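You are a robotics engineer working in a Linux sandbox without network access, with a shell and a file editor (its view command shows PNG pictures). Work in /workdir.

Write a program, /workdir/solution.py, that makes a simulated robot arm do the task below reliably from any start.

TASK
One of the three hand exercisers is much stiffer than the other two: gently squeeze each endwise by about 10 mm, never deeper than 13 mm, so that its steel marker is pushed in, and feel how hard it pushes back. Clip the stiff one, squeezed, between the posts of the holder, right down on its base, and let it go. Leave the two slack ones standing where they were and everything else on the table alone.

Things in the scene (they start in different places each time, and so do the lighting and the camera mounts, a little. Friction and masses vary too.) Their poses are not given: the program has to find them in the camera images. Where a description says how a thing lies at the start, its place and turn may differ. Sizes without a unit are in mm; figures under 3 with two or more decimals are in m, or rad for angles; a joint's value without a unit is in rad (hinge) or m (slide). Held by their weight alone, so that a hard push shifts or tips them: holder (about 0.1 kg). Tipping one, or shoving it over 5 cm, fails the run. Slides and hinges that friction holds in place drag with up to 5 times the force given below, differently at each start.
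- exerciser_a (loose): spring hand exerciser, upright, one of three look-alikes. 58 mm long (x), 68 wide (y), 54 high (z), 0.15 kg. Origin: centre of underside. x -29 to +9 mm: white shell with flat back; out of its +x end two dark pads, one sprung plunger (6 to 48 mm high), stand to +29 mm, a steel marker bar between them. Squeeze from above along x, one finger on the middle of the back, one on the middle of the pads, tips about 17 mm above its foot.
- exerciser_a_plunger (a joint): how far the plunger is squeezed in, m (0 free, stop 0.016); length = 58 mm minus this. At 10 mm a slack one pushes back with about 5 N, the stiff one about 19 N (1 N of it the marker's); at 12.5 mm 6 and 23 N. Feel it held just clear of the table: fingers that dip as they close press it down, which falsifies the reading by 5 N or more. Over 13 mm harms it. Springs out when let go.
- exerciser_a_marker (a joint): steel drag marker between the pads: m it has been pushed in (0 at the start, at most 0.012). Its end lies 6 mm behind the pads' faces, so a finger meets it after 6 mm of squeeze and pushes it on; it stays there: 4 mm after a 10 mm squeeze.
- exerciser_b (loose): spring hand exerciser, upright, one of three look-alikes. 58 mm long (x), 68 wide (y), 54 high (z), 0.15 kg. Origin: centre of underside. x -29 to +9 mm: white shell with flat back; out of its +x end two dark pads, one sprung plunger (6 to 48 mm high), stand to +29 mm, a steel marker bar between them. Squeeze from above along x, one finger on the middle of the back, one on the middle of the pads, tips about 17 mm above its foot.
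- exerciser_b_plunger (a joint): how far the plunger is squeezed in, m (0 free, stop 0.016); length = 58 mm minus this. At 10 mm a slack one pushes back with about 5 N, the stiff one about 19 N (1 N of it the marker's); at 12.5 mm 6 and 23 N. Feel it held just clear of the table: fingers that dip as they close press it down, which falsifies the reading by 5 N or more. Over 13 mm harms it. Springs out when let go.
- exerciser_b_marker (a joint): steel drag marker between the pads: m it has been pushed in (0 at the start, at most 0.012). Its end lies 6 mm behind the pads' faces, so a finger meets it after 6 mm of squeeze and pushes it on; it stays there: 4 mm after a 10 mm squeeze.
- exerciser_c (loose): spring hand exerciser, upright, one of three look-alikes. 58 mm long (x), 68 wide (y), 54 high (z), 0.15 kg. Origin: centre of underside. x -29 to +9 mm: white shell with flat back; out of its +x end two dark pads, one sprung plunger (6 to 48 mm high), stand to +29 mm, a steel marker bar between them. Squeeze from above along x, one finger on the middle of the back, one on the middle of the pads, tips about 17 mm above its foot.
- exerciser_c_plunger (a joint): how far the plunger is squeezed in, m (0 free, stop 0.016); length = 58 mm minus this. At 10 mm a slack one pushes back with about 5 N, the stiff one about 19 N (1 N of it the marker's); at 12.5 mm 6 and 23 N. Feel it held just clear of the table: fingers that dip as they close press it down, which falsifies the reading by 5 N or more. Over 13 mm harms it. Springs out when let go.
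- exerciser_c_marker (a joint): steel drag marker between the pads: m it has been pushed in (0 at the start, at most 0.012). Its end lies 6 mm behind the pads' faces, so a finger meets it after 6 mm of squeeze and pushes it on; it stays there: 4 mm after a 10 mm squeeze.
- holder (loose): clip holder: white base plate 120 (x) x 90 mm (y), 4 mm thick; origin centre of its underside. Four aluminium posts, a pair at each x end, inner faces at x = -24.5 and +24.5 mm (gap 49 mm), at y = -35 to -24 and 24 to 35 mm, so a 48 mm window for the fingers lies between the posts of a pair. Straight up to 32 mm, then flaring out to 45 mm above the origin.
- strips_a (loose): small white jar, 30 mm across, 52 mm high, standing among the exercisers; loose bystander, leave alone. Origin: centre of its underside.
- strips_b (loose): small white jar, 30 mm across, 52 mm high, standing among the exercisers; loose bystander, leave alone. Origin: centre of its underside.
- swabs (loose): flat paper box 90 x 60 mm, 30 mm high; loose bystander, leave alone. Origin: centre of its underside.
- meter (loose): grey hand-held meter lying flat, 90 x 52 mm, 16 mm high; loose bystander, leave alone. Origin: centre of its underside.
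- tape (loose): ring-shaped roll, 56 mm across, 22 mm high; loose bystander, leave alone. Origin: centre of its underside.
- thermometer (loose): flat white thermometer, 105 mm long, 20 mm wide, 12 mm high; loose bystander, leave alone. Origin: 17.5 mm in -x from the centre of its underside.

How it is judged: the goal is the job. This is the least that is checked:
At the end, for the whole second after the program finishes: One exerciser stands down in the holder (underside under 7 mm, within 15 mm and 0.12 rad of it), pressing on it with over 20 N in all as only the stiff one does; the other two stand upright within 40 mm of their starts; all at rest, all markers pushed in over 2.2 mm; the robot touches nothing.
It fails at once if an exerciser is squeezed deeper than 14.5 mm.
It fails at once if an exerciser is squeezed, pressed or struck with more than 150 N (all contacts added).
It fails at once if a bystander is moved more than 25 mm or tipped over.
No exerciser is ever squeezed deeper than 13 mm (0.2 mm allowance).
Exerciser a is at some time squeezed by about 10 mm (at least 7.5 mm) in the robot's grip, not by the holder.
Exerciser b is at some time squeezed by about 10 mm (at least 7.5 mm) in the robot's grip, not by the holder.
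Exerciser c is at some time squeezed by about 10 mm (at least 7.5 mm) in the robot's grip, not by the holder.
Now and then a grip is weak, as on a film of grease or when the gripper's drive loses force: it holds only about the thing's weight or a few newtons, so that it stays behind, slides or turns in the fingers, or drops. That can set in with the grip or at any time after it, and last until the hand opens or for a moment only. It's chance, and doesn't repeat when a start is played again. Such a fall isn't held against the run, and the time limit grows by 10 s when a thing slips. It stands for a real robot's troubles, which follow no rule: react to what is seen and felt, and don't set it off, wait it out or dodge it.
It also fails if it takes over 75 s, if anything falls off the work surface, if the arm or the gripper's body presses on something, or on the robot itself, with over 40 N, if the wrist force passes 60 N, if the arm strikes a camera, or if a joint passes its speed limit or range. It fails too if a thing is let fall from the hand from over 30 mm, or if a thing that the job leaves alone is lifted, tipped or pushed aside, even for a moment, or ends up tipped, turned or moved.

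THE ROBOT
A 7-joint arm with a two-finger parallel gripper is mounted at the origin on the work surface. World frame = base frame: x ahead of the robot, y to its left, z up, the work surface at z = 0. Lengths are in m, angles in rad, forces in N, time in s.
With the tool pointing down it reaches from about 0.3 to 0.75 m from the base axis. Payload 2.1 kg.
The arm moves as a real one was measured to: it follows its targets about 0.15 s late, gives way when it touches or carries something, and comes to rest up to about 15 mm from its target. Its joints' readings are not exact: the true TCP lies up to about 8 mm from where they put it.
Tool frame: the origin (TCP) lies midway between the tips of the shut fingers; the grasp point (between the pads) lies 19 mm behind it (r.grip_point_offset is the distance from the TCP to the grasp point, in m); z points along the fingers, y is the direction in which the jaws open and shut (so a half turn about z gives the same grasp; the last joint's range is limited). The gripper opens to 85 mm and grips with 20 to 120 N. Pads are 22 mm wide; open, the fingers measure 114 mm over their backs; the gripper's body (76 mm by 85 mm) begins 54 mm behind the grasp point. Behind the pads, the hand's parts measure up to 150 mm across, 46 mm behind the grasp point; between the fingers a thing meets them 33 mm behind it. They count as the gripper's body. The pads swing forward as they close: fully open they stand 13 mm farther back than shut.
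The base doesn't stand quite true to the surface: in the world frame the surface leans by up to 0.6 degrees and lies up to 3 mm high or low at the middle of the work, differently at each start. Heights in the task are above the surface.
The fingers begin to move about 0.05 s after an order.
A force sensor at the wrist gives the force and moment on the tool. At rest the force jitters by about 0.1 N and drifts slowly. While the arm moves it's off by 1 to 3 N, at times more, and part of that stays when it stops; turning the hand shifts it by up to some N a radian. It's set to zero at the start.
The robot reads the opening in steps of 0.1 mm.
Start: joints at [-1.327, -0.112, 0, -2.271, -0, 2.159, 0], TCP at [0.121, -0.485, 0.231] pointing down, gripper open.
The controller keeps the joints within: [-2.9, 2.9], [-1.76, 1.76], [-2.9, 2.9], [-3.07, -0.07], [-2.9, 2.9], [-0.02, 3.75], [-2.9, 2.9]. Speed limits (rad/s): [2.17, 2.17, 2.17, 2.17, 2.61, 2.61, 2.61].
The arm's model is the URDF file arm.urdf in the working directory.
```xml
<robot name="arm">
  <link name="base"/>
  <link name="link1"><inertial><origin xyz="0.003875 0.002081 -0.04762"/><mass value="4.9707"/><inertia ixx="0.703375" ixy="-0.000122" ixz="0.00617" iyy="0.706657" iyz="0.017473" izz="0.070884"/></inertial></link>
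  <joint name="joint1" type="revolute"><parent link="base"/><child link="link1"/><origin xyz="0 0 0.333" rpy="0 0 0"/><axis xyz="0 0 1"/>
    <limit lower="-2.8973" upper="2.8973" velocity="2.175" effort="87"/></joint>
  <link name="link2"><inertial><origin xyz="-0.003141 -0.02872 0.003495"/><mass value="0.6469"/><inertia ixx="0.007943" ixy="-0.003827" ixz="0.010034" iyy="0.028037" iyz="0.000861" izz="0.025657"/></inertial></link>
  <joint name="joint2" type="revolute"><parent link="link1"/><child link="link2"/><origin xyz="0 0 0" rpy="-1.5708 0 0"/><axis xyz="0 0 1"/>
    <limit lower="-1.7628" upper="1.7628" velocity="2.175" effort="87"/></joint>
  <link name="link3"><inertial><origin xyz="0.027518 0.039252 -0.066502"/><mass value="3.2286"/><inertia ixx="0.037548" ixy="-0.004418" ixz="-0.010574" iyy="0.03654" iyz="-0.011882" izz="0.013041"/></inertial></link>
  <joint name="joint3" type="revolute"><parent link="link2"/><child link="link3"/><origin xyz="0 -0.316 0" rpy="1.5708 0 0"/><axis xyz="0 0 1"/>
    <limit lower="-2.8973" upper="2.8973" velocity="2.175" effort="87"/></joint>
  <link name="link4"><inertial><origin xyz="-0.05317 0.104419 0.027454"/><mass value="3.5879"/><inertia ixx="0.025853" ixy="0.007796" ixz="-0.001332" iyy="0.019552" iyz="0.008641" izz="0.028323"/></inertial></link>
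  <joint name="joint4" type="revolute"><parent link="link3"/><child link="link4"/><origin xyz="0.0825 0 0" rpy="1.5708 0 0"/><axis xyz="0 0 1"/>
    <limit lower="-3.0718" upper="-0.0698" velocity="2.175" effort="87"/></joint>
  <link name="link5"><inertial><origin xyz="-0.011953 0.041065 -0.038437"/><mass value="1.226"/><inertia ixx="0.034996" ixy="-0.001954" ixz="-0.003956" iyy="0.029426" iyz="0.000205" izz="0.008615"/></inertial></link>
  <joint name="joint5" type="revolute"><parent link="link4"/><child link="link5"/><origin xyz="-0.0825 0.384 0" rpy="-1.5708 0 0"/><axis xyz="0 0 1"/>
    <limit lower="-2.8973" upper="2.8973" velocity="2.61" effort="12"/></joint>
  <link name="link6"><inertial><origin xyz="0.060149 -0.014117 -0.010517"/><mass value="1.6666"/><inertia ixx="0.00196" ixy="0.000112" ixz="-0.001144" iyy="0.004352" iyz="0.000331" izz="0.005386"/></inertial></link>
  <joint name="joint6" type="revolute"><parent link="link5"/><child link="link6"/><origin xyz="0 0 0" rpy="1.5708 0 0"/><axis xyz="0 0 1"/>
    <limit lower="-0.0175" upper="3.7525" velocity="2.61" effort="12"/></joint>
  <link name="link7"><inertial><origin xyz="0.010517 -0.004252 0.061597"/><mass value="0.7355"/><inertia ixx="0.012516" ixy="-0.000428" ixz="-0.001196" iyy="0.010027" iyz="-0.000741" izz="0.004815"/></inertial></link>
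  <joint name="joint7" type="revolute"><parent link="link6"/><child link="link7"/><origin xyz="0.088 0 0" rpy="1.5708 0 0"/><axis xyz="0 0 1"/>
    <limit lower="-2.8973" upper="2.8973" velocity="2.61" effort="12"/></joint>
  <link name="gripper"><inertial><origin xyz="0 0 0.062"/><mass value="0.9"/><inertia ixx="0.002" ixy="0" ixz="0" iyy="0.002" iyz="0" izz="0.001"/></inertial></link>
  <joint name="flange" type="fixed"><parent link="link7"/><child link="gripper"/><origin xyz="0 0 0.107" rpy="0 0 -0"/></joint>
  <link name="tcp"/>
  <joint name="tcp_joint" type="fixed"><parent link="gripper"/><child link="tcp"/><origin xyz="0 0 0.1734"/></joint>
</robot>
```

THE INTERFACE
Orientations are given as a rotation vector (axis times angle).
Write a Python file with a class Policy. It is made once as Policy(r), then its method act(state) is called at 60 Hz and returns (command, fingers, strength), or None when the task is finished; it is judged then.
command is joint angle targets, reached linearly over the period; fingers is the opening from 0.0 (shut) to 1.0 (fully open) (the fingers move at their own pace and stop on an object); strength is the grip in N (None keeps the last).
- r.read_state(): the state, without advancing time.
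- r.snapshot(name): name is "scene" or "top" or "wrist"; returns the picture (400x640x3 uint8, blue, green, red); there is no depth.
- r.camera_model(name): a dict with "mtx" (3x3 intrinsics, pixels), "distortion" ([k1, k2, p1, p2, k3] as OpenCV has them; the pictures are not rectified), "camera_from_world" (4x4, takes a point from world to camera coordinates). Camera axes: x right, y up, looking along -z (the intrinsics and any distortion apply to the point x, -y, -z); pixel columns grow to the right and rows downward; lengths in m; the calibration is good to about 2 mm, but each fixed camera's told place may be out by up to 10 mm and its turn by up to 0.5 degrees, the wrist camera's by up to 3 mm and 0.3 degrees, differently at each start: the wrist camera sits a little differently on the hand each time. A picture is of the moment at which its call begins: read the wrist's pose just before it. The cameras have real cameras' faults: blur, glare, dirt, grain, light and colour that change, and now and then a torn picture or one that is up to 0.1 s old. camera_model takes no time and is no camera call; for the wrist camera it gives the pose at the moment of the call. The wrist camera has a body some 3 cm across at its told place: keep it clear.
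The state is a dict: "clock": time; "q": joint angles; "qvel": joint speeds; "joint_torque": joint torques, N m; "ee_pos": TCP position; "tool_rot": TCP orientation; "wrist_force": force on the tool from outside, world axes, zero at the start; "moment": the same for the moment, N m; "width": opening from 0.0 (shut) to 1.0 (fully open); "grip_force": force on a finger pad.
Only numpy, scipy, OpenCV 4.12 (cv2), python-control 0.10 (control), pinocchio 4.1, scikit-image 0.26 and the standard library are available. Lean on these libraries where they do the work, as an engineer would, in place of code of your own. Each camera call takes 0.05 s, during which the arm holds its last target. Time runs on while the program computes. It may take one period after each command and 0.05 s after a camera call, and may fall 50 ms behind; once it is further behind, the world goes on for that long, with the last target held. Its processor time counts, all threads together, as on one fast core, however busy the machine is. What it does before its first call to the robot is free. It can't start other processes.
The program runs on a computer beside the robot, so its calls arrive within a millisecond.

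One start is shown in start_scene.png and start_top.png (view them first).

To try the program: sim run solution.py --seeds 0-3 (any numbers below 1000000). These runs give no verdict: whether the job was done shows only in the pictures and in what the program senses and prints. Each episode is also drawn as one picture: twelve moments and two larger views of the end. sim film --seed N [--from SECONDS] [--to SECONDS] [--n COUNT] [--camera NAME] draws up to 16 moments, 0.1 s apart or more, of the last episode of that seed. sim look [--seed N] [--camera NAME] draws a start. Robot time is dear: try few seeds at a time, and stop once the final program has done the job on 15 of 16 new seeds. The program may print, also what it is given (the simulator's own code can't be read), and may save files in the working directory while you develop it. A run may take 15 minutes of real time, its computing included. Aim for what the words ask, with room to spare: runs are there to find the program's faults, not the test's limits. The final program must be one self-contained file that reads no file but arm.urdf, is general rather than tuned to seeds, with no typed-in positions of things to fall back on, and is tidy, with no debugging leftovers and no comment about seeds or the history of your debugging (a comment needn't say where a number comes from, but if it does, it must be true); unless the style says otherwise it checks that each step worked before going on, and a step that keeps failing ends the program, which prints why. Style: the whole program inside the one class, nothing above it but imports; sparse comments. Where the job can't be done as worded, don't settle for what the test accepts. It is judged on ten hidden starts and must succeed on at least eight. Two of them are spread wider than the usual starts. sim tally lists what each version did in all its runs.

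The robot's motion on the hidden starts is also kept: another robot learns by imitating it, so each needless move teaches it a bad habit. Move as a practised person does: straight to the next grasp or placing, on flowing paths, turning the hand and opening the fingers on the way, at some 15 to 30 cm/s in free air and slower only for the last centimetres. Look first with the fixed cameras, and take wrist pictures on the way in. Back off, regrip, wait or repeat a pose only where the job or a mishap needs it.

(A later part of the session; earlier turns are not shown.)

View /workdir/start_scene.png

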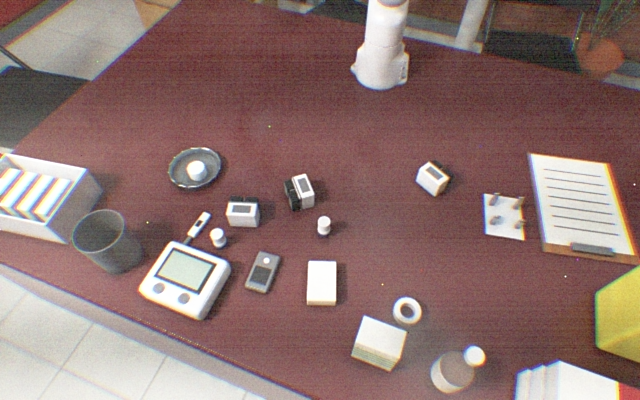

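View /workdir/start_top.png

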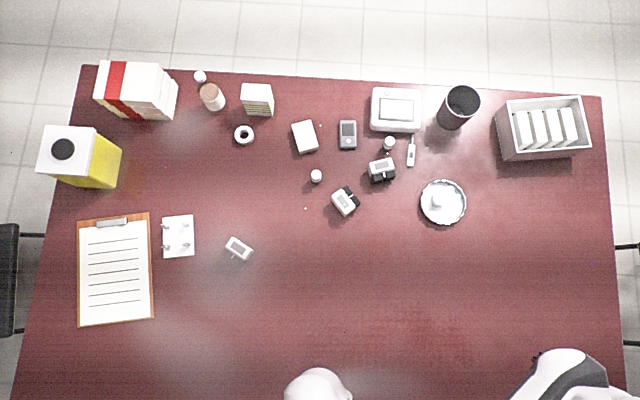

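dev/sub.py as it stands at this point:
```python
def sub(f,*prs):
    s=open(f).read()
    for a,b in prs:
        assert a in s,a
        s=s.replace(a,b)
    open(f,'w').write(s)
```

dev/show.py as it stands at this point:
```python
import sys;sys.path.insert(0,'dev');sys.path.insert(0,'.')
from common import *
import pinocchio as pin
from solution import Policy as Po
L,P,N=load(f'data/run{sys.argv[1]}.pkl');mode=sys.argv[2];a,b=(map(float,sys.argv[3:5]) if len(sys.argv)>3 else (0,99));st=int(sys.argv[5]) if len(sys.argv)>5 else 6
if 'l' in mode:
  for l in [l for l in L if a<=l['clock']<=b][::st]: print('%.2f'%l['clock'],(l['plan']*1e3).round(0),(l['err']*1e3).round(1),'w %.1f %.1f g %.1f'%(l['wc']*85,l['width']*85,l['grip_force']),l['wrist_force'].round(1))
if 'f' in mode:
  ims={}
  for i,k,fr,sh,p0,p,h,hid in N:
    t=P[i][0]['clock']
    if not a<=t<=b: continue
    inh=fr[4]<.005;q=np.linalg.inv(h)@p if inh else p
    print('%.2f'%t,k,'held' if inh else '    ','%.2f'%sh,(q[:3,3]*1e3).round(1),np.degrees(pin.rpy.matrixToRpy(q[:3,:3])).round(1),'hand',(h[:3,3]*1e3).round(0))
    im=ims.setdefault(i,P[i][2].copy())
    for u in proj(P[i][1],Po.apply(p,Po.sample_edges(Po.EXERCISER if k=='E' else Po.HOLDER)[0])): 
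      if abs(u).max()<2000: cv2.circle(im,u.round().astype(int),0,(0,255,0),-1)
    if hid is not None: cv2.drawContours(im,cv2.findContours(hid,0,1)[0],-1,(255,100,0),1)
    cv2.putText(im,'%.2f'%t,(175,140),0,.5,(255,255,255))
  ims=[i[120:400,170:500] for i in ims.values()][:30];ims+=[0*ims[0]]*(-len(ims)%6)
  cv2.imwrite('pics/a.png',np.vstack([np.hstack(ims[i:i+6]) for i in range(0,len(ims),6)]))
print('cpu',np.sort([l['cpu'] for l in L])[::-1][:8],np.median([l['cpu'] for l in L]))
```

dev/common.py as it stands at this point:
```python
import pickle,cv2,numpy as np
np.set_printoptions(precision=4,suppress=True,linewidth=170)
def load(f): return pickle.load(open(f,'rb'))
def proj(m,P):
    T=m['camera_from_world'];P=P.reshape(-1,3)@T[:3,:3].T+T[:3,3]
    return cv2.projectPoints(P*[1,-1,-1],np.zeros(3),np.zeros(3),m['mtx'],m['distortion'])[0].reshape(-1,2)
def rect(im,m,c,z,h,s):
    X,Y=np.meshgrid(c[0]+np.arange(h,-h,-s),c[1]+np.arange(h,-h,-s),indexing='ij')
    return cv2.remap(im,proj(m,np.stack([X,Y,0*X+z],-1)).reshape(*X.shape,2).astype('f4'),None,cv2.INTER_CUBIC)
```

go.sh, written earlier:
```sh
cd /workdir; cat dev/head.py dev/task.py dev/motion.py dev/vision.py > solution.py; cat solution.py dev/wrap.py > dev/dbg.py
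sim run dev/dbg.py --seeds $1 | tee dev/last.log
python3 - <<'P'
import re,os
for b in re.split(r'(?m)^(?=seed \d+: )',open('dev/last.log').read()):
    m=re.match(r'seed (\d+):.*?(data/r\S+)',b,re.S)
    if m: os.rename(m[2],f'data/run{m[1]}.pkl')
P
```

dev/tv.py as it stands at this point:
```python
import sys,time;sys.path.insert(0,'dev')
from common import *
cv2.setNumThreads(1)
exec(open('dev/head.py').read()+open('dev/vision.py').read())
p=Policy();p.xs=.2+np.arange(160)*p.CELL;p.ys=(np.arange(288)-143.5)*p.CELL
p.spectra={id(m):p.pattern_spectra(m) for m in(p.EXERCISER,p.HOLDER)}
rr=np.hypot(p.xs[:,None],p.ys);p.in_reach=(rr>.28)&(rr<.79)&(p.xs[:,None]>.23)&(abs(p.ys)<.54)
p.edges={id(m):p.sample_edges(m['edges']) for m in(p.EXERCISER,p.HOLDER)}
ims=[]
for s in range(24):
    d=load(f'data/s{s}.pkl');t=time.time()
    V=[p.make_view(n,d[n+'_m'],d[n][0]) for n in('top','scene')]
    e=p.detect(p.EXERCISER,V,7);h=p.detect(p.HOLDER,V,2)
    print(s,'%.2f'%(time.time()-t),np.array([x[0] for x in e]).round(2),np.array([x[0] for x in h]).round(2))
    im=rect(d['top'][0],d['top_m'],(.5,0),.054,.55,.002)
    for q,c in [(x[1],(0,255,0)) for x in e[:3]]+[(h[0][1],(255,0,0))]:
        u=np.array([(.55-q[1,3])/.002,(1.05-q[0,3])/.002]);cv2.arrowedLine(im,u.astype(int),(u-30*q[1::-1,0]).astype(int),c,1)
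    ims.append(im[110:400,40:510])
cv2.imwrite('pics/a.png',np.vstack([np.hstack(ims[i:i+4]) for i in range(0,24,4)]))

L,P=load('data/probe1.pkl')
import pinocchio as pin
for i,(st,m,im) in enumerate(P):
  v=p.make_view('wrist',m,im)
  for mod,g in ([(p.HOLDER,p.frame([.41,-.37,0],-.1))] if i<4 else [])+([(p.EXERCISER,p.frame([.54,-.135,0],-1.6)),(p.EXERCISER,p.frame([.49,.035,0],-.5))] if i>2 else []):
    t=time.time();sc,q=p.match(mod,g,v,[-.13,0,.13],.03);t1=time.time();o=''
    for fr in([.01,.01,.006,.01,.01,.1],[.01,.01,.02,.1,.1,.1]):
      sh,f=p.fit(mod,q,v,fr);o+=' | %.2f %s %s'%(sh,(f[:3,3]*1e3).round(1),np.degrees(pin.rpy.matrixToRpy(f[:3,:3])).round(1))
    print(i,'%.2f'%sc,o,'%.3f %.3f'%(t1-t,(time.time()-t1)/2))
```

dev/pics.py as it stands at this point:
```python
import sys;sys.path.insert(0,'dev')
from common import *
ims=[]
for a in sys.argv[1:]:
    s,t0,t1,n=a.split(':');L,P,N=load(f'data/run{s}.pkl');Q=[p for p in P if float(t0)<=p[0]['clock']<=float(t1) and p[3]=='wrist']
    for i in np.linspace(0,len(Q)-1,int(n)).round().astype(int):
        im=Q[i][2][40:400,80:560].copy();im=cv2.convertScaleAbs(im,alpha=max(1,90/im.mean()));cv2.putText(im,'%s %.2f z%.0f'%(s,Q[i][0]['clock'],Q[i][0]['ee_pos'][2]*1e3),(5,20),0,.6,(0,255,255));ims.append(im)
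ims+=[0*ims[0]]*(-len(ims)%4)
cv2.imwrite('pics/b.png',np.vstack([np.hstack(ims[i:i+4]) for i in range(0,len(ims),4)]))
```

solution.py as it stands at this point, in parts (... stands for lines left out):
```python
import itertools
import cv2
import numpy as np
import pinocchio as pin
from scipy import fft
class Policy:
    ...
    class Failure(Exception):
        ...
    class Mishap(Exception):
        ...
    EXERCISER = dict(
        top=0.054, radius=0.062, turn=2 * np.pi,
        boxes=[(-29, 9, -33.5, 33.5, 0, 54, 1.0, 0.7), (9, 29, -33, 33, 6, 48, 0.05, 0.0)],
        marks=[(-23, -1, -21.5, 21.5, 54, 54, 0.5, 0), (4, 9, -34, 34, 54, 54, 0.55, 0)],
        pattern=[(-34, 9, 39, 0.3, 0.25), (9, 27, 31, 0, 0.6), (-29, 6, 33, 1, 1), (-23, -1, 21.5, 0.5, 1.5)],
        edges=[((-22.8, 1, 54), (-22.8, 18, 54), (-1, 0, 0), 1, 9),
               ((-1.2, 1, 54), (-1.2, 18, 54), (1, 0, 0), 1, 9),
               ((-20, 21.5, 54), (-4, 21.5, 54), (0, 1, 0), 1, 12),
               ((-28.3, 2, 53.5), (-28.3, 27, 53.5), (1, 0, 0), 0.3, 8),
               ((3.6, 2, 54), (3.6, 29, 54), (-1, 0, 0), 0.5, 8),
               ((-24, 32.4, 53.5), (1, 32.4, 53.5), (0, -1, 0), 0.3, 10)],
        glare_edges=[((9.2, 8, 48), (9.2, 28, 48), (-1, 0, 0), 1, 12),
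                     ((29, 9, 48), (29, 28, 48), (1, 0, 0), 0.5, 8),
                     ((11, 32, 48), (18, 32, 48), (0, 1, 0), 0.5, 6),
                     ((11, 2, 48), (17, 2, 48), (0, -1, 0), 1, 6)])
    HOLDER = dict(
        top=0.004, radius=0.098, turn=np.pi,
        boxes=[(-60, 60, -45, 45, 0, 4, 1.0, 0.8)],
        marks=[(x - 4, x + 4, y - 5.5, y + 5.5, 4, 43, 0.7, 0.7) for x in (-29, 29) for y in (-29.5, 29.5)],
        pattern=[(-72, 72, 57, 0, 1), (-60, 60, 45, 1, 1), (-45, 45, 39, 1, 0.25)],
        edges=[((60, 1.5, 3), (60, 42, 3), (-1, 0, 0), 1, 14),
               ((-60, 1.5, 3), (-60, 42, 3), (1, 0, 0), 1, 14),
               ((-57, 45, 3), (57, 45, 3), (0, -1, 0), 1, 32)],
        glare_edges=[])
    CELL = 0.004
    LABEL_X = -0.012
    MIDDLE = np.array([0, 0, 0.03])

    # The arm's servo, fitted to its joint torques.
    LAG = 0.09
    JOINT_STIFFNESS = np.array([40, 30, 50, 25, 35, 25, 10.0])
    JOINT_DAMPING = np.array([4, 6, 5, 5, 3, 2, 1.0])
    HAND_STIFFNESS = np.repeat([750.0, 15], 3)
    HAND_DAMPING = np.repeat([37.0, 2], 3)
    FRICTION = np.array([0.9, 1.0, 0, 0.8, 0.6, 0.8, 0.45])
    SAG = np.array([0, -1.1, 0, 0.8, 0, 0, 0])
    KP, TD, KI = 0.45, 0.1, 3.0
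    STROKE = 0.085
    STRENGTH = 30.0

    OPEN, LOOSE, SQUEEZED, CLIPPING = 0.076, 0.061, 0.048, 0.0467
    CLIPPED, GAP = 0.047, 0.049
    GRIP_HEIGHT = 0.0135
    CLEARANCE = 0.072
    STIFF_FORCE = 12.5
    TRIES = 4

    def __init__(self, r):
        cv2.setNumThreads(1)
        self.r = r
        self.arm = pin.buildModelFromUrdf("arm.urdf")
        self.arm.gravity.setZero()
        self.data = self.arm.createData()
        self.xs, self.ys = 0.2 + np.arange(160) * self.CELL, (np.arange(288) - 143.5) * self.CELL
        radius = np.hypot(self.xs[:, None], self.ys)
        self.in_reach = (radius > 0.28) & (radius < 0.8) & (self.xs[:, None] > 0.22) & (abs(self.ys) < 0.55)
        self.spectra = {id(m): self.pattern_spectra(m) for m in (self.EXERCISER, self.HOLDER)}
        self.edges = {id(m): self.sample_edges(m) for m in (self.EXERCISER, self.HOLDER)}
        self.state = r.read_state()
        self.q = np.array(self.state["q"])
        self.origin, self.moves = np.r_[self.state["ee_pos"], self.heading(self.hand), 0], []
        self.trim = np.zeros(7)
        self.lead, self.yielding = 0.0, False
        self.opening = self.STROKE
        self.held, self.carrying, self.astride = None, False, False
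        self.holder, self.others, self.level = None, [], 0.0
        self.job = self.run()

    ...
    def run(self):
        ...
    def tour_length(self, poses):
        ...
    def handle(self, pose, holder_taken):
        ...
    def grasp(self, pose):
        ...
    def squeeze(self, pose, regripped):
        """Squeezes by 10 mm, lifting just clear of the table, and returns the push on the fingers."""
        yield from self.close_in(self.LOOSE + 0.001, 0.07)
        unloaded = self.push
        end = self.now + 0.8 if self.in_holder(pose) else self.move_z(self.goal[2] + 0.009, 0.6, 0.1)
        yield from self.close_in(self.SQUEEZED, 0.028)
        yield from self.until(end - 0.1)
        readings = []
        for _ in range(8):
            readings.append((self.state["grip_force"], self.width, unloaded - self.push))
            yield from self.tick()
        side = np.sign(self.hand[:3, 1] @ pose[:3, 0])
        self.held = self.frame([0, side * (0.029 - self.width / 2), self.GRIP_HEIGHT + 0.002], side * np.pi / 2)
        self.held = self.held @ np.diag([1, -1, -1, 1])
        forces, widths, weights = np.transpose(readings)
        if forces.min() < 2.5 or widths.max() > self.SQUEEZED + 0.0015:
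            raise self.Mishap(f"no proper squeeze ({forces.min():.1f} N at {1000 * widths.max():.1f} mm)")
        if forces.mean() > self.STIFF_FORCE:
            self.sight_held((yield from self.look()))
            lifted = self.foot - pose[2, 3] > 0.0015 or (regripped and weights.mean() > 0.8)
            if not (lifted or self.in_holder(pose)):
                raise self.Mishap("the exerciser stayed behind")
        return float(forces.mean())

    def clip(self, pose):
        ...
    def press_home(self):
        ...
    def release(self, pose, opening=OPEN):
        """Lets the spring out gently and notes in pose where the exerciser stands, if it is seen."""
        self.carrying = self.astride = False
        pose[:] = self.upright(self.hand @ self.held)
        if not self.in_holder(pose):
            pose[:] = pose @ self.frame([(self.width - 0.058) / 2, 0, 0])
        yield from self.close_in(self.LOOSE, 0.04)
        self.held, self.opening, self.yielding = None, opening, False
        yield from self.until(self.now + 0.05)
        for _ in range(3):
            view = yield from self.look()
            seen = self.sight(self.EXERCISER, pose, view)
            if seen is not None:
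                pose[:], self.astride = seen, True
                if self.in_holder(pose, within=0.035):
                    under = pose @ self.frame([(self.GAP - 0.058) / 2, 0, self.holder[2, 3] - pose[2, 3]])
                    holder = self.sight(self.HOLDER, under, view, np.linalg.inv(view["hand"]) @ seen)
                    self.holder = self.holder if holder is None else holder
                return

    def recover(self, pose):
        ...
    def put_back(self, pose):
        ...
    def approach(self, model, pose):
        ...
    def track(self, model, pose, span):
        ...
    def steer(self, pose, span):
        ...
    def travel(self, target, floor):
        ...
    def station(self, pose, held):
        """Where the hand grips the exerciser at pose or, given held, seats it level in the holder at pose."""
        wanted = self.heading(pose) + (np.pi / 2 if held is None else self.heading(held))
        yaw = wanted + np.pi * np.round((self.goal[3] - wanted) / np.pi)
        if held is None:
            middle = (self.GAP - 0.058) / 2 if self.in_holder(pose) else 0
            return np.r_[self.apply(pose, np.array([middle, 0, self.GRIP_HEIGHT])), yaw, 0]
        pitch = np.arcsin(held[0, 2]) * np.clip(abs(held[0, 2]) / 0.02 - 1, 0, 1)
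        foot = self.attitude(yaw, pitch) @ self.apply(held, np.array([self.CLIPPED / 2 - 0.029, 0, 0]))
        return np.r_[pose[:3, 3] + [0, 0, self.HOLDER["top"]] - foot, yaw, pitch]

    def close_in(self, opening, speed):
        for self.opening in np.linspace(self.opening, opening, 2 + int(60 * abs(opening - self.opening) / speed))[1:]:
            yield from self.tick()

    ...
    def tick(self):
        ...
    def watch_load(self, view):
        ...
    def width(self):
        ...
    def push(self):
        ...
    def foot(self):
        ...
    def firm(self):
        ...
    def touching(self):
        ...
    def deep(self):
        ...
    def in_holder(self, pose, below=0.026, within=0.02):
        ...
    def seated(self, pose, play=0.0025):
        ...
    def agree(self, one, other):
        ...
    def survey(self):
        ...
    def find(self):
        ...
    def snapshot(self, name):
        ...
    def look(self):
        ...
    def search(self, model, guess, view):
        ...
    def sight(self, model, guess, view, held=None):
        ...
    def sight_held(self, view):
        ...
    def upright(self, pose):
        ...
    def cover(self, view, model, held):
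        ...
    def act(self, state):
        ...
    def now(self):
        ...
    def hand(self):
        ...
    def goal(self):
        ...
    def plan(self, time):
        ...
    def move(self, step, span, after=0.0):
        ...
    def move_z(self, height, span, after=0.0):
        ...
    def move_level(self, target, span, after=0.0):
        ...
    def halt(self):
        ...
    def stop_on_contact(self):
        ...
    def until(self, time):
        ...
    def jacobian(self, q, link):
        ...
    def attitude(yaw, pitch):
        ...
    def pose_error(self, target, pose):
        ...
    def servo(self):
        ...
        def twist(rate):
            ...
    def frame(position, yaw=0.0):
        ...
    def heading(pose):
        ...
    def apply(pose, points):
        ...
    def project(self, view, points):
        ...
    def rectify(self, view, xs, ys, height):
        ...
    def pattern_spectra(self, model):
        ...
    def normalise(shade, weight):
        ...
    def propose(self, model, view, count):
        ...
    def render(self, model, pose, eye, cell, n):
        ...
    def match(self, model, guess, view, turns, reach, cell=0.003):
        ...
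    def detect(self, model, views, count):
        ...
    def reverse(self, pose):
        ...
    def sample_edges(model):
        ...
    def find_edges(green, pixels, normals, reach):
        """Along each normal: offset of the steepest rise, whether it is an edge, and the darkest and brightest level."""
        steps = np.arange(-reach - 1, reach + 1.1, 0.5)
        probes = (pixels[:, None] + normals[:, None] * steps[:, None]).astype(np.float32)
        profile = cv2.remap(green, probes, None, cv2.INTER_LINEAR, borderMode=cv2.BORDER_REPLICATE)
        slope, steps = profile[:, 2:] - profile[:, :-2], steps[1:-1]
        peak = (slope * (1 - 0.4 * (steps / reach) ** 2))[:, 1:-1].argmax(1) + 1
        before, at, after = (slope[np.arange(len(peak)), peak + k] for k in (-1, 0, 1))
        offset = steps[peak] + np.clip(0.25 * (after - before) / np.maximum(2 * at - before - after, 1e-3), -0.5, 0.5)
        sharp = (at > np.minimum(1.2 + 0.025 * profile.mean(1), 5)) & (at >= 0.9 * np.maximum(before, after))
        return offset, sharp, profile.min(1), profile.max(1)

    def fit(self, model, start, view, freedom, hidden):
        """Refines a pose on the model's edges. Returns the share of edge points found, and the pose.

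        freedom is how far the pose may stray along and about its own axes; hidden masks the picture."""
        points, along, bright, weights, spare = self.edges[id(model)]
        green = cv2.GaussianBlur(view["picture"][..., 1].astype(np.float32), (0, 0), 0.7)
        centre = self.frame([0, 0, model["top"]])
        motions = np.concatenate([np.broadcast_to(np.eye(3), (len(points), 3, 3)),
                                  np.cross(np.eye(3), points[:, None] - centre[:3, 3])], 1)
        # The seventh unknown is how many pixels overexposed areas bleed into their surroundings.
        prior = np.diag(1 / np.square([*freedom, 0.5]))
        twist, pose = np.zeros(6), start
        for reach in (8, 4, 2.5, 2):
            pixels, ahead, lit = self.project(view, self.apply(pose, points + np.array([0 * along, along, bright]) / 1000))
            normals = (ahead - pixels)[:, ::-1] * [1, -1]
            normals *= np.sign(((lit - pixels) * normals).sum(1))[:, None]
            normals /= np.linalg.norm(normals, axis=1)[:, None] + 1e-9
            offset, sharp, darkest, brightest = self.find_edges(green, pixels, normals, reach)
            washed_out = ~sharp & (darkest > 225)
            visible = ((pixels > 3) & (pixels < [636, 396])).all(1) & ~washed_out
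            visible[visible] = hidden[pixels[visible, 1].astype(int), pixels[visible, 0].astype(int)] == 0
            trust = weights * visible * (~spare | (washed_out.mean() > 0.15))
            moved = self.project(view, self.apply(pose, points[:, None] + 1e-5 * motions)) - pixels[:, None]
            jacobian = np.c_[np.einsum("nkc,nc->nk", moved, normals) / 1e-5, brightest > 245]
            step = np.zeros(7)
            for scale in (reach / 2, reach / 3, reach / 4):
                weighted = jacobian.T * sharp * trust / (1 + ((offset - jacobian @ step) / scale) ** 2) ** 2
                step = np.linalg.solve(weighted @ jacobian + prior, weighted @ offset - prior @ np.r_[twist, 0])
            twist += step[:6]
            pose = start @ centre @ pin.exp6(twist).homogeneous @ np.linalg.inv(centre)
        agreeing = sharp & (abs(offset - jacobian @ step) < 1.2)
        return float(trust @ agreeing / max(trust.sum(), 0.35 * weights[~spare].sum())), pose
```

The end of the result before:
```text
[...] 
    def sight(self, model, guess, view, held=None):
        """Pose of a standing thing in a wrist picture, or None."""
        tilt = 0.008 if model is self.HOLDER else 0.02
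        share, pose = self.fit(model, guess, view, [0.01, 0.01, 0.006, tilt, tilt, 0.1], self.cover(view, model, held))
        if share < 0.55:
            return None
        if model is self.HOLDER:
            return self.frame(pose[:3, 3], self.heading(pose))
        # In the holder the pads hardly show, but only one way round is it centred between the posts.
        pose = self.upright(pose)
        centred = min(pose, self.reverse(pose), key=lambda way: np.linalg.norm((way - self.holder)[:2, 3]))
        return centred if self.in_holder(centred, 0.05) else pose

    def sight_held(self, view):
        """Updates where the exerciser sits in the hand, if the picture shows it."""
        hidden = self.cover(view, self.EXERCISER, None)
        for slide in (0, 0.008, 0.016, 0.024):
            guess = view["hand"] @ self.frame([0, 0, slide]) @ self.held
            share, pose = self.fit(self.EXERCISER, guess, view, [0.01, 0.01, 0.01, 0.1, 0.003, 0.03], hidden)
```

```bash
cd /workdir; python3 - <<'E'
import sys;sys.path.insert(0,'dev')
from sub import sub
sub('dev/head.py',("# The arm's servo, fitted to its joint torques.","# Approximate model of the arm's servo, and the feedback gains used around it."),
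('''    STROKE = 0.085
    STRENGTH = 30.0

    OPEN, LOOSE, SQUEEZED, CLIPPING = 0.076, 0.061, 0.048, 0.0467
    CLIPPED, GAP = 0.047, 0.049
''','''
    # Finger openings, then the exerciser's length when free, as carried, and between the posts.
    STROKE, OPEN, LOOSE, SQUEEZED, CLIPPING = 0.085, 0.076, 0.061, 0.048, 0.0467
    LENGTH, CLIPPED, GAP = 0.058, 0.047, 0.049
    STRENGTH = 30.0
'''),
('''        self.held, self.carrying, self.astride = None, False, False
''','''        self.held = None  # the gripped exerciser's pose in the hand's frame
        self.carrying = False  # the grip is being watched
        self.astride = False  # the opened fingers stand on either side of an exerciser seen there
'''))
sub('dev/task.py',('self.GAP - 0.058','self.GAP - self.LENGTH'),('self.width - 0.058','self.width - self.LENGTH'),('side * (0.029 - self.width / 2)','side * (self.LENGTH - self.width) / 2'),('self.CLIPPED / 2 - 0.029','(self.CLIPPED - self.LENGTH) / 2'),
('close_in','ease_fingers'),
('''        for self.opening in np.linspace(self.opening, opening, 2 + int(60 * abs(opening - self.opening) / speed))[1:]:
''','''        periods = 1 + int(60 * abs(opening - self.opening) / speed)
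        for value in np.linspace(self.opening, opening, periods + 1)[1:]:
            self.opening = value
'''),
('''        pose[:] = self.upright(self.hand @ self.held)''','''        pose[:] = self.upright(self.hand @ self.held)'''))
sub('dev/vision.py',('offset of the steepest rise, whether it is an edge, and the darkest and brightest level.','offset of the steepest rise, whether it is an edge, darkest and brightest level.'),
('''            pixels, ahead, lit = self.project(view, self.apply(pose, points + np.array([0 * along, along, bright]) / 1000))''','''            pixels, ahead, lit = self.project(view, self.apply(pose, probes))'''),
('''        # The seventh''','''        probes = np.array([points, points + along / 1000, points + bright / 1000])
        # The seventh'''),('c * c]) ,','c * c]),'))
E
cat dev/head.py dev/task.py dev/motion.py dev/vision.py > solution.py; awk 'length>120{print FNR": "length}' solution.py; sim run solution.py --seeds 1000-1007
```

```text
seed 1000: ran (20.44 s, 0.11 s of it while the program computed)
  peaks (forces smoothed over 0.04 s; joint_speed as a share of its limit): {'wrist_N': 3.22, 'joint_speed': 0.6}
  printed:
    The exerciser at [ 0.48 -0.04] pushes back with 7.2 N.
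    The exerciser at [ 0.6  -0.01] pushes back with 7.4 N.
    The exerciser at [0.49 0.09] pushes back with 17.4 N.
    Done: the stiff exerciser is in the holder.
seed 1001: ran (22.89 s, 0.38 s of it while the program computed)
  peaks (forces smoothed over 0.04 s; joint_speed as a share of its limit): {'wrist_N': 5.52, 'joint_speed': 0.57}
  printed:
    The exerciser at [ 0.69 -0.12] pushes back with 6.7 N.
    The exerciser at [0.6  0.03] pushes back with 17.3 N.
    The exerciser at [0.47 0.16] pushes back with 6.8 N.
    Done: the stiff exerciser is in the holder.
seed 1002: ran (22.18 s, 0.07 s of it while the program computed)
  peaks (forces smoothed over 0.04 s; joint_speed as a share of its limit): {'wrist_N': 5.06, 'joint_speed': 0.56}
  printed:
    The exerciser at [ 0.42 -0.13] pushes back with 5.6 N.
    The exerciser at [0.53 0.07] pushes back with 18.5 N.
    The exerciser at [0.54 0.22] pushes back with 5.6 N.
    Done: the stiff exerciser is in the holder.
seed 1003: ran (20.82 s, 0.07 s of it while the program computed)
  peaks (forces smoothed over 0.04 s; joint_speed as a share of its limit): {'wrist_N': 4.98, 'joint_speed': 0.48}
  printed:
    The exerciser at [ 0.43 -0.21] pushes back with 19.8 N.
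    The exerciser at [0.66 0.16] pushes back with 6.5 N.
    The exerciser at [0.49 0.12] pushes back with 6.6 N.
    Done: the stiff exerciser is in the holder.
seed 1004: ran (21.19 s, 0.17 s of it while the program computed)
  peaks (forces smoothed over 0.04 s; joint_speed as a share of its limit): {'wrist_N': 4.83, 'joint_speed': 0.55}
  printed:
    The exerciser at [ 0.44 -0.09] pushes back with 7.9 N.
    The exerciser at [ 0.66 -0.05] pushes back with 17.4 N.
    The exerciser at [0.59 0.26] pushes back with 5.3 N.
    Done: the stiff exerciser is in the holder.
seed 1005: ran (24.02 s, 0.18 s of it while the program computed)
  peaks (forces smoothed over 0.04 s; joint_speed as a share of its limit): {'wrist_N': 20.79, 'joint_speed': 0.39}
  printed:
    The exerciser at [ 0.52 -0.06] pushes back with 20.1 N.
    Mishap at 12.4 s: the fingers met something on the way down.
    The exerciser at [0.51 0.05] pushes back with 6.1 N.
    The exerciser at [0.61 0.11] pushes back with 5.9 N.
    Done: the stiff exerciser is in the holder.
seed 1006: ran (21.25 s, 0.12 s of it while the program computed)
  peaks (forces smoothed over 0.04 s; joint_speed as a share of its limit): {'wrist_N': 4.68, 'joint_speed': 0.55}
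  printed:
    The exerciser at [ 0.53 -0.13] pushes back with 6.0 N.
    The exerciser at [ 0.67 -0.09] pushes back with 5.7 N.
    The exerciser at [0.6  0.07] pushes back with 17.4 N.
    Done: the stiff exerciser is in the holder.
seed 1007: ran (20.76 s, 0.11 s of it while the program computed)
  peaks (forces smoothed over 0.04 s; joint_speed as a share of its limit): {'wrist_N': 4.66, 'joint_speed': 0.57}
  printed:
    The exerciser at [ 0.4  -0.17] pushes back with 6.9 N.
    The exerciser at [ 0.63 -0.1 ] pushes back with 18.3 N.
    The exerciser at [0.43 0.16] pushes back with 7.1 N.
    Done: the stiff exerciser is in the holder.
seed 1000 drawn, picture: /workdir/pics/film_74_1000.png
seed 1001 drawn, picture: /workdir/pics/film_74_1001.png
seed 1002 drawn, picture: /workdir/pics/film_74_1002.png
seed 1003 drawn, picture: /workdir/pics/film_74_1003.png
seed 1004 drawn, picture: /workdir/pics/film_74_1004.png
seed 1005 drawn, picture: /workdir/pics/film_74_1005.png
seed 1006 drawn, picture: /workdir/pics/film_74_1006.png
seed 1007 drawn, picture: /workdir/pics/film_74_1007.png
8 run
```

```bash
cd /workdir; sim film --seed 1005 --from 11.0 --to 13.2 --n 12 --camera wrist; cp $(ls -t pics/*.png | head -1) pics/c.png; bash dev/go.sh 1005; python3 dev/show.py 1005 lf 10 16 6
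```

View /workdir/pics/c.png

View /workdir/pics/a.png

```text
picture: /workdir/pics/part_0_1005.png
seed 1005: ran (24.14 s, 0.19 s of it while the program computed)
  peaks (forces smoothed over 0.04 s; joint_speed as a share of its limit): {'wrist_N': 20.79, 'joint_speed': 0.39}
  printed:
    The exerciser at [ 0.52 -0.06] pushes back with 20.1 N.
    Mishap at 12.4 s: the fingers met something on the way down.
    The exerciser at [0.51 0.05] pushes back with 6.1 N.
    The exerciser at [0.61 0.11] pushes back with 5.9 N.
    Done: the stiff exerciser is in the holder.
    data/r218646860_30486.pkl
seed 1005 drawn, picture: /workdir/pics/film_75_1005.png
1 run
10.00 [  426.  -324.    84. -1516.    -1.] [ 0.   0.1 -1.1 -0.4 -1.8  2.4] w 76.0 76.0 g 0.0 [-1.   0.5  1.4]
10.10 [  428.  -316.    87. -1494.    -1.] [ 0.3 -0.7 -0.7 -0.8 -2.3  7.8] w 76.0 76.0 g 0.0 [-0.1 -0.2  0.9]
10.20 [  431.  -304.    87. -1462.    -1.] [ 0.5 -0.7 -0.3 -1.4 -3.1  8.9] w 76.0 76.0 g 0.0 [ 0.2 -0.   0.5]
10.30 [  435.  -287.    87. -1419.    -1.] [ 0.3 -0.1  0.1 -0.9 -2.5  8. ] w 76.0 76.0 g 0.0 [ 0.5 -1.1  0.4]
10.40 [  439.  -266.    87. -1365.    -1.] [ 0.4 -0.   0.3 -0.8 -2.4  6.4] w 76.0 76.0 g 0.0 [-0.4  0.2 -0.7]
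10.50 [  445.  -242.    87. -1301.    -1.] [ 0.3 -0.1  0.  -0.3 -1.5  4.6] w 76.0 76.0 g 0.0 [-2.6  0.4 -0.7]
10.60 [  451.  -214.    87. -1229.    -0.] [ 0.4 -0.3 -0.4  0.  -0.9  3.1] w 76.0 76.0 g 0.0 [-1.2 -1.7 -1.1]
10.70 [  458.  -184.    87. -1152.    -0.] [ 0.5 -0.3 -0.6  0.3 -0.1  2. ] w 76.0 76.0 g 0.0 [-1.5  1.   0.7]
10.80 [  465.  -153.    87. -1070.    -0.] [ 0.6 -0.4 -0.7  0.3  0.4  1.2] w 76.0 76.0 g 0.0 [ 0.1 -1.5  0.5]
10.90 [ 472. -121.   87. -987.   -0.] [ 0.6 -0.4 -0.7  0.2  0.3  0.6] w 76.0 76.0 g 0.0 [-0.7  0.7 -0.6]
11.00 [ 479.  -89.   87. -906.   -0.] [ 0.7 -0.5 -0.7  0.1  0.2  0.2] w 76.0 76.0 g 0.0 [-0.4  0.6  0.9]
11.10 [ 485.  -59.   87. -828.   -0.] [ 0.7 -0.6 -0.9  0.3  1.9 -0.1] w 76.0 76.0 g 0.0 [1.2 1.5 0.5]
11.25 [ 494.  -19.   87. -723.   -0.] [-0.1 -0.6 -0.6  0.1  4.4 -1. ] w 76.0 76.0 g 0.0 [ 0.  -0.1 -0.6]
11.35 [ 499.    4.   87. -664.   -0.] [-0.3 -0.4 -0.  -0.1  3.6  0.8] w 76.0 76.0 g 0.0 [-0.5 -1.1 -0.7]
11.50 [ 505.   30.   87. -595.   -0.] [-0.6 -0.2  0.2 -0.3  2.6 -0.2] w 76.0 76.0 g 0.0 [1.1 0.4 0. ]
11.65 [ 508.   45.   87. -548.   -0.] [-0.5 -0.2  0.5 -0.3  1.6  1.1] w 76.0 76.0 g 0.0 [-0.3  0.3 -0.4]
11.75 [ 505.   47.   87. -526.   -0.] [-0.7 -0.2  0.7 -0.2 -0.2  1.4] w 76.0 76.0 g 0.0 [-0.5 -0.3 -0.2]
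11.85 [ 503.   45.   86. -513.   -0.] [-0.5  0.2  0.9  0.1 -3.   0.8] w 76.0 76.0 g 0.0 [-0.8 -1.3  0.3]
11.95 [ 501.   44.   82. -507.   -0.] [ 0.   0.6  0.4  0.1 -2.9  0.7] w 76.0 76.0 g 0.0 [-1.2 -0.9  0.4]
12.10 [ 501.   44.   68. -507.    0.] [ 0.7  0.5 -1.  -0.1 -1.4  1. ] w 76.0 76.0 g 0.0 [-0.   0.4  1.2]
12.20 [ 501.   44.   54. -507.    0.] [ 0.6  0.5 -0.9 -0.2 -0.7  1. ] w 76.0 76.0 g 0.0 [ 0.2 -0.7  0.5]
12.35 [ 501.   44.   34. -505.    0.] [-2.2 -0.4 -2.3 -2.4  8.5  2. ] w 76.0 76.0 g 4.2 [0.5 0.7 7. ]
12.45 [ 501.   44.   34. -503.    0.] [-5.8 -2.8  0.7 -3.4 16.2 -1.6] w 76.0 76.0 g 11.5 [-2.7  1.7 22.9]
12.55 [ 501.   44.   34. -503.    0.] [-5.8 -2.8 -0.6 -3.3 15.6 -1.6] w 76.0 76.0 g 1.5 [-0.1 -0.6  3.1]
12.65 [ 501.   44.   34. -503.    0.] [-4.8 -1.5 -0.9 -2.5 11.8  0.3] w 76.0 76.0 g 2.2 [ 0.3 -0.6  4. ]
12.75 [ 501.   44.   34. -503.    0.] [-4.6 -1.5 -0.9 -2.4 11.5  0.4] w 76.0 76.0 g 2.4 [ 0.7 -0.3  4.7]
12.85 [ 501.   44.   35. -503.    0.] [-2.6 -1.1 -0.7 -1.7  4.   0.8] w 76.0 76.0 g 1.1 [ 1.7 -0.4  2.1]
12.95 [ 501.   44.   39. -503.    0.] [ 1.5  0.3  0.9 -0.  -9.7  2.5] w 76.0 76.0 g 0.0 [-0.7 -2.1 -0.8]
13.05 [ 501.   44.   50. -503.    0.] [  2.2   0.4   2.7  -0.  -10.1   2.6] w 76.0 76.0 g 0.0 [-0.6 -1.5 -1.6]
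13.15 [ 501.   44.   67. -503.    0.] [ 2.2  0.3  2.8 -0.2 -9.8  2.6] w 76.0 76.0 g 0.0 [ 0.3 -1.6 -1.1]
13.25 [ 501.   44.   89. -503.    0.] [ 2.1  0.3  1.4 -0.5 -7.8  2.5] w 76.0 76.0 g 0.0 [ 1.  -1.4  0.1]
13.35 [ 501.   44.  112. -503.    0.] [ 2.2  0.2 -0.2 -0.8 -5.7  2.4] w 76.0 76.0 g 0.0 [1.  0.2 0.6]
13.45 [ 501.   44.  134. -503.    0.] [ 2.5  0.2 -0.8 -1.1 -4.2  2.3] w 76.0 76.0 g 0.0 [-1.  -0.2  0.4]
13.55 [ 501.   44.  151. -503.    0.] [ 2.4  0.2 -0.6 -1.3 -2.9  2.3] w 76.0 76.0 g 0.0 [-0.3 -0.3 -0.1]
13.65 [ 501.   44.  163. -503.    0.] [ 1.9  0.1 -0.2 -1.4 -2.1  2.2] w 76.0 76.0 g 0.0 [-0.3  0.5  2. ]
13.75 [ 501.   44.  169. -503.    0.] [ 1.2  0.1  0.2 -1.5 -1.4  2.2] w 76.0 76.0 g 0.0 [-0.7 -1.1  0.3]
13.85 [ 501.   44.  170. -503.    0.] [ 0.9  0.   0.5 -1.6 -1.   2.2] w 76.0 76.0 g 0.0 [-0.5 -0.7 -0.6]
14.12 [ 501.   44.  170. -503.    0.] [ 0.9  0.   0.5 -1.6 -1.   2.2] w 76.0 76.0 g 0.0 [-0.7 -0.9  0.1]
14.22 [ 501.   44.  169. -502.    0.] [ 1.2  0.1  0.2 -1.4 -2.5  1.4] w 76.0 76.0 g 0.0 [-0.  -0.8  2.2]
14.32 [ 502.   45.  157. -491.    0.] [ 1.2  0.5 -0.9 -1.3 -3.6 -0.9] w 76.0 76.0 g 0.0 [-0.2 -1.2  1.9]
14.47 [ 505.   48.  121. -458.    0.] [ 0.9  0.  -0.8 -1.4  0.3 -3. ] w 76.0 76.0 g 0.0 [-0.4 -0.4 -0.3]
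14.62 [ 507.   49.   92. -432.    0.] [-0.1 -0.1  0.6 -1.3  1.5 -2.4] w 76.0 76.0 g 0.0 [ 0.2 -1.3 -2.5]
14.72 [ 507.   50.   88. -428.    0.] [ 0.2  0.2  2.  -1.2 -0.1 -1.7] w 76.0 76.0 g 0.0 [-0.3 -1.1 -0.9]
14.82 [ 507.   50.   88. -429.    0.] [-0.3  0.3  1.2 -1.2  0.8 -2.4] w 76.0 76.0 g 0.0 [-0.2 -1.4  0.7]
14.93 [ 508.   51.   84. -431.    0.] [ 0.4  0.2 -0.4 -1.  -1.6 -2.1] w 76.0 76.0 g 0.0 [-0.1 -0.9  1.6]
15.07 [ 508.   51.   71. -433.    0.] [-0.1 -0.1 -1.4 -0.9 -1.4 -1.8] w 76.0 76.0 g 0.0 [ 0.6 -1.4  0.5]
15.18 [ 508.   51.   58. -433.    0.] [-0.1 -0.1 -0.3 -0.8 -2.2 -1.7] w 76.0 76.0 g 0.0 [ 0.1 -1.7  1. ]
15.28 [ 508.   52.   44. -432.    0.] [-0.3 -0.   0.1 -0.8 -1.4 -0.9] w 76.0 76.0 g 0.0 [-0.6 -1.5 -0.3]
15.43 [ 507.   52.   27. -428.    0.] [-0.2  0.3  0.5 -0.7 -0.7  1.9] w 76.0 76.0 g 0.0 [ 0.1  0.3 -1.3]
15.53 [ 507.   52.   20. -428.    0.] [-0.5  0.3  0.4 -0.7 -0.4  2.3] w 76.0 76.0 g 0.0 [-0.3 -1.2  0.2]
15.62 [ 508.   52.   17. -428.    0.] [-0.6  0.2  0.3 -0.7 -0.7  1.4] w 73.7 76.0 g 0.0 [ 0.2 -1.3 -0.4]
15.72 [ 508.   53.   17. -428.    0.] [-0.3 -0.2  0.3 -0.6 -1.  -0.1] w 66.7 71.8 g 0.0 [ 0.3 -1.   0.8]
15.82 [ 508.   53.   17. -428.    0.] [-0.3 -0.2  0.3 -0.6 -1.  -0.2] w 61.1 64.8 g 0.0 [-0. -1. -0.]
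15.93 [ 508.   53.   17. -428.    0.] [-0.3 -0.2  0.3 -0.6 -1.  -0.2] w 58.3 60.3 g 0.0 [ 0.2 -1.8  0.4]
11.17 E      0.96 [500.5  43.1   3.1] [   0.7   -1.3 -119.7] hand [489. -40.  88.]
11.37 E      0.96 [501.3  43.5   2.6] [   0.7   -0.6 -119.2] hand [501.   7.  87.]
11.57 E      0.90 [501.5  43.6   2.4] [   0.7   -0.3 -119. ] hand [508.  39.  87.]
12.03 E      0.88 [501.   44.2   2.9] [   0.6   -0.3 -118.8] hand [501.  43.  75.]
12.30 E      0.90 [501.8  44.6   2.6] [   0.9   -0.4 -118.6] hand [501.  43.  41.]
13.88 E      0.98 [507.6  49.5   3. ] [-0.4  0.1 65.5] hand [500.  44. 170.]
14.38 E      0.98 [507.3  50.1   3.7] [-0.5  0.1 65.5] hand [502.  45. 147.]
14.57 E      0.96 [508.2  51.2   3.4] [-0.7  0.1 65.2] hand [506.  49.  99.]
15.03 E      0.96 [507.6  51.9   3.2] [-0.5  0.1 65.5] hand [508.  51.  78.]
15.31 E      0.96 [508.6  52.6   2.9] [-0.9  0.1 65.5] hand [508.  52.  40.]
cpu [0.2356 0.2117 0.0354 0.0295 0.0287 0.0265 0.0249 0.0236] 0.0
```

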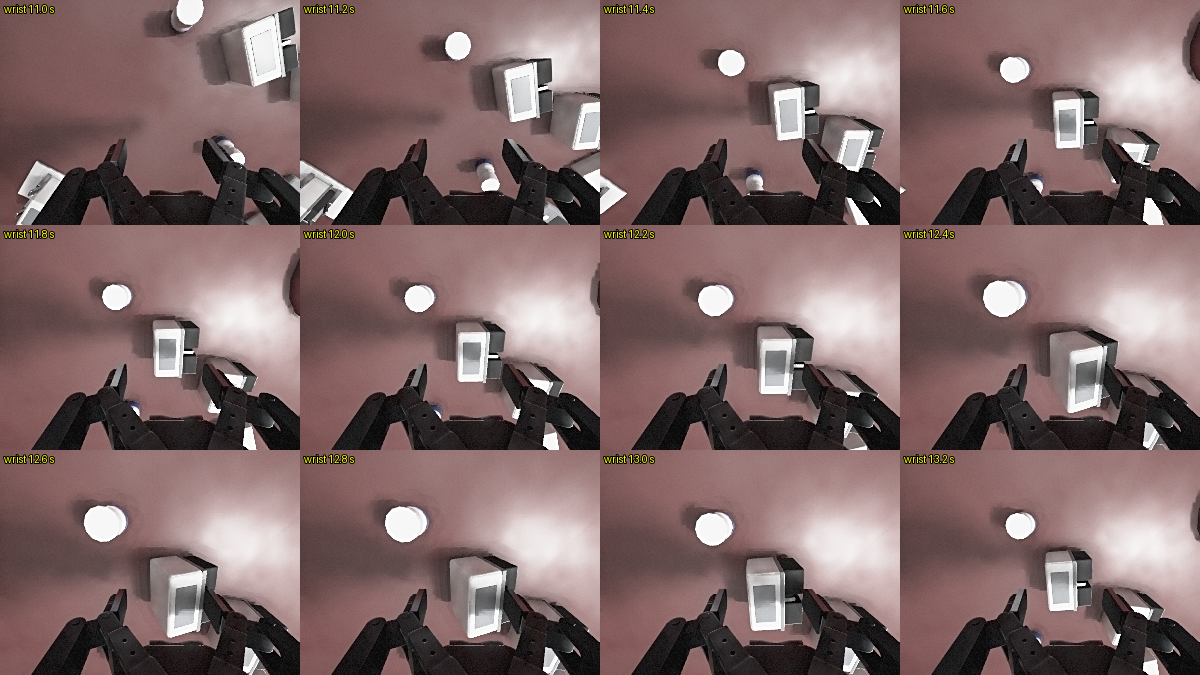

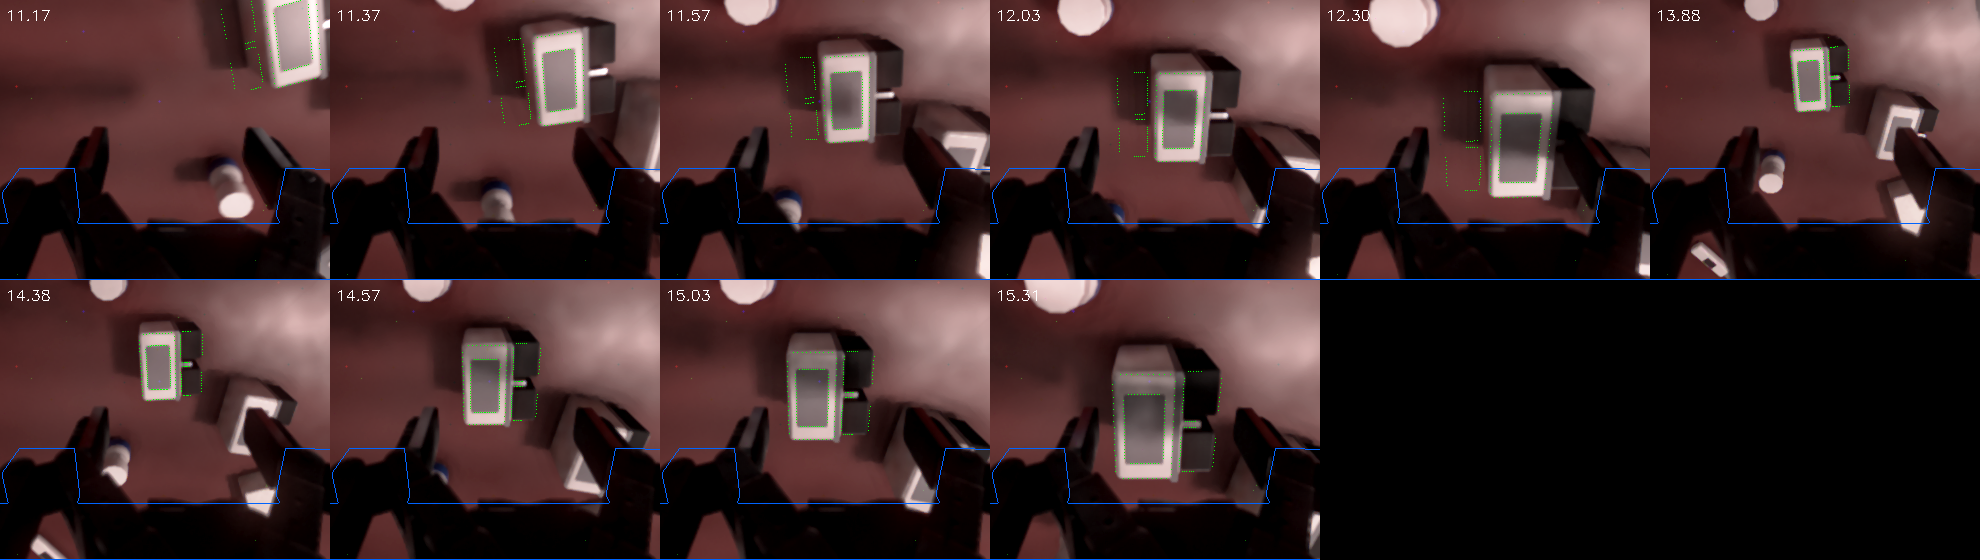

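```bash
cd /workdir; cat > dev/cue.py <<'E'
import sys,glob;sys.path.insert(0,'dev');sys.path.insert(0,'.')
from common import *
from solution import Policy
p=Policy.__new__(Policy);R=[]
for s in [2,4,5,6,7,9,10,11,12,13,14,15,16,18,19,20,23,1005]:
  L,P,N=load(f'data/run{s}.pkl');H=[n[5] for n in N if n[1]=='H' and n[3]>.8]
  for i,k,fr,sh,p0,T,h,hid in N:
    if k!='E' or fr[4]<.005 or sh<.6 or h[2,3]<.06 or (H and np.linalg.norm((T-H[-1])[:2,3])<.04): continue
    t=P[i][0]['clock']
    if s==1005 and 11<t<13: T=p.reverse(T)
    v=dict(P[i][1],picture=P[i][2]);o=[]
    for W in (T,p.reverse(T)):
        X,Y=np.meshgrid([13,15,17],[0,-24,-18,-12,12,18,24]);px=p.project(v,p.apply(W,np.dstack([X,Y,0*X+48])/1e3)).astype('f4')
        c=cv2.remap(v['picture'],px,None,cv2.INTER_LINEAR,borderMode=1).astype(float)+8;pad=np.median(c[1:].reshape(-1,3),0);bar=np.median(c[0],0)
        o.append([np.log(bar[1]/pad[1]),-np.log(pad[2]),np.log(pad[1]/pad[2])])
    R.append([s,t,*np.subtract(*o)])
R=np.array(R);print(len(R),np.percentile(R[:,2:],[0,1,5,50],axis=0))
sm=R[:,2:].sum(1);print(np.c_[R,sm][np.argsort(sm)[:10]]);print(R[R[:,0]==1005][4:9])
E
python3 dev/cue.py
```

```text
219 [[-2.4634 -0.3383 -0.5217]
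 [ 0.2876 -0.1602 -0.0615]
 [ 0.5496  0.1429  0.0339]
 [ 1.1727  0.6107  0.337 ]]
[[   5.        7.1583   -2.4634   -0.1699   -0.4248   -3.0581]
 [1005.       18.425    -0.2418    1.146    -0.5217    0.3824]
 [   2.        3.3       0.2829    0.2599    0.1784    0.7212]
 [  18.        2.75      0.3091    0.1226    0.3368    0.7685]
 [  18.       16.15      0.413     0.2336    0.1451    0.7917]
 [   2.        8.5167    0.5233    0.1614    0.2107    0.8954]
 [  14.        7.6667    0.3438    0.3174    0.4044    1.0655]
 [  16.        3.2833    0.464     0.3642    0.3284    1.1566]
 [   9.       12.9833    0.6403    0.1633    0.36      1.1637]
 [  19.        2.05      0.6721    0.1633    0.3385    1.1739]]
[[1005.       11.1667    1.1809   -0.1158    0.2865]
 [1005.       11.3667    1.9148    0.0217    0.3159]
 [1005.       11.5667    1.7424    0.2919    0.2806]
 [1005.       12.0333    1.7664    0.3637    0.297 ]
 [1005.       13.8833    1.4041    0.1957    0.3275]]
```

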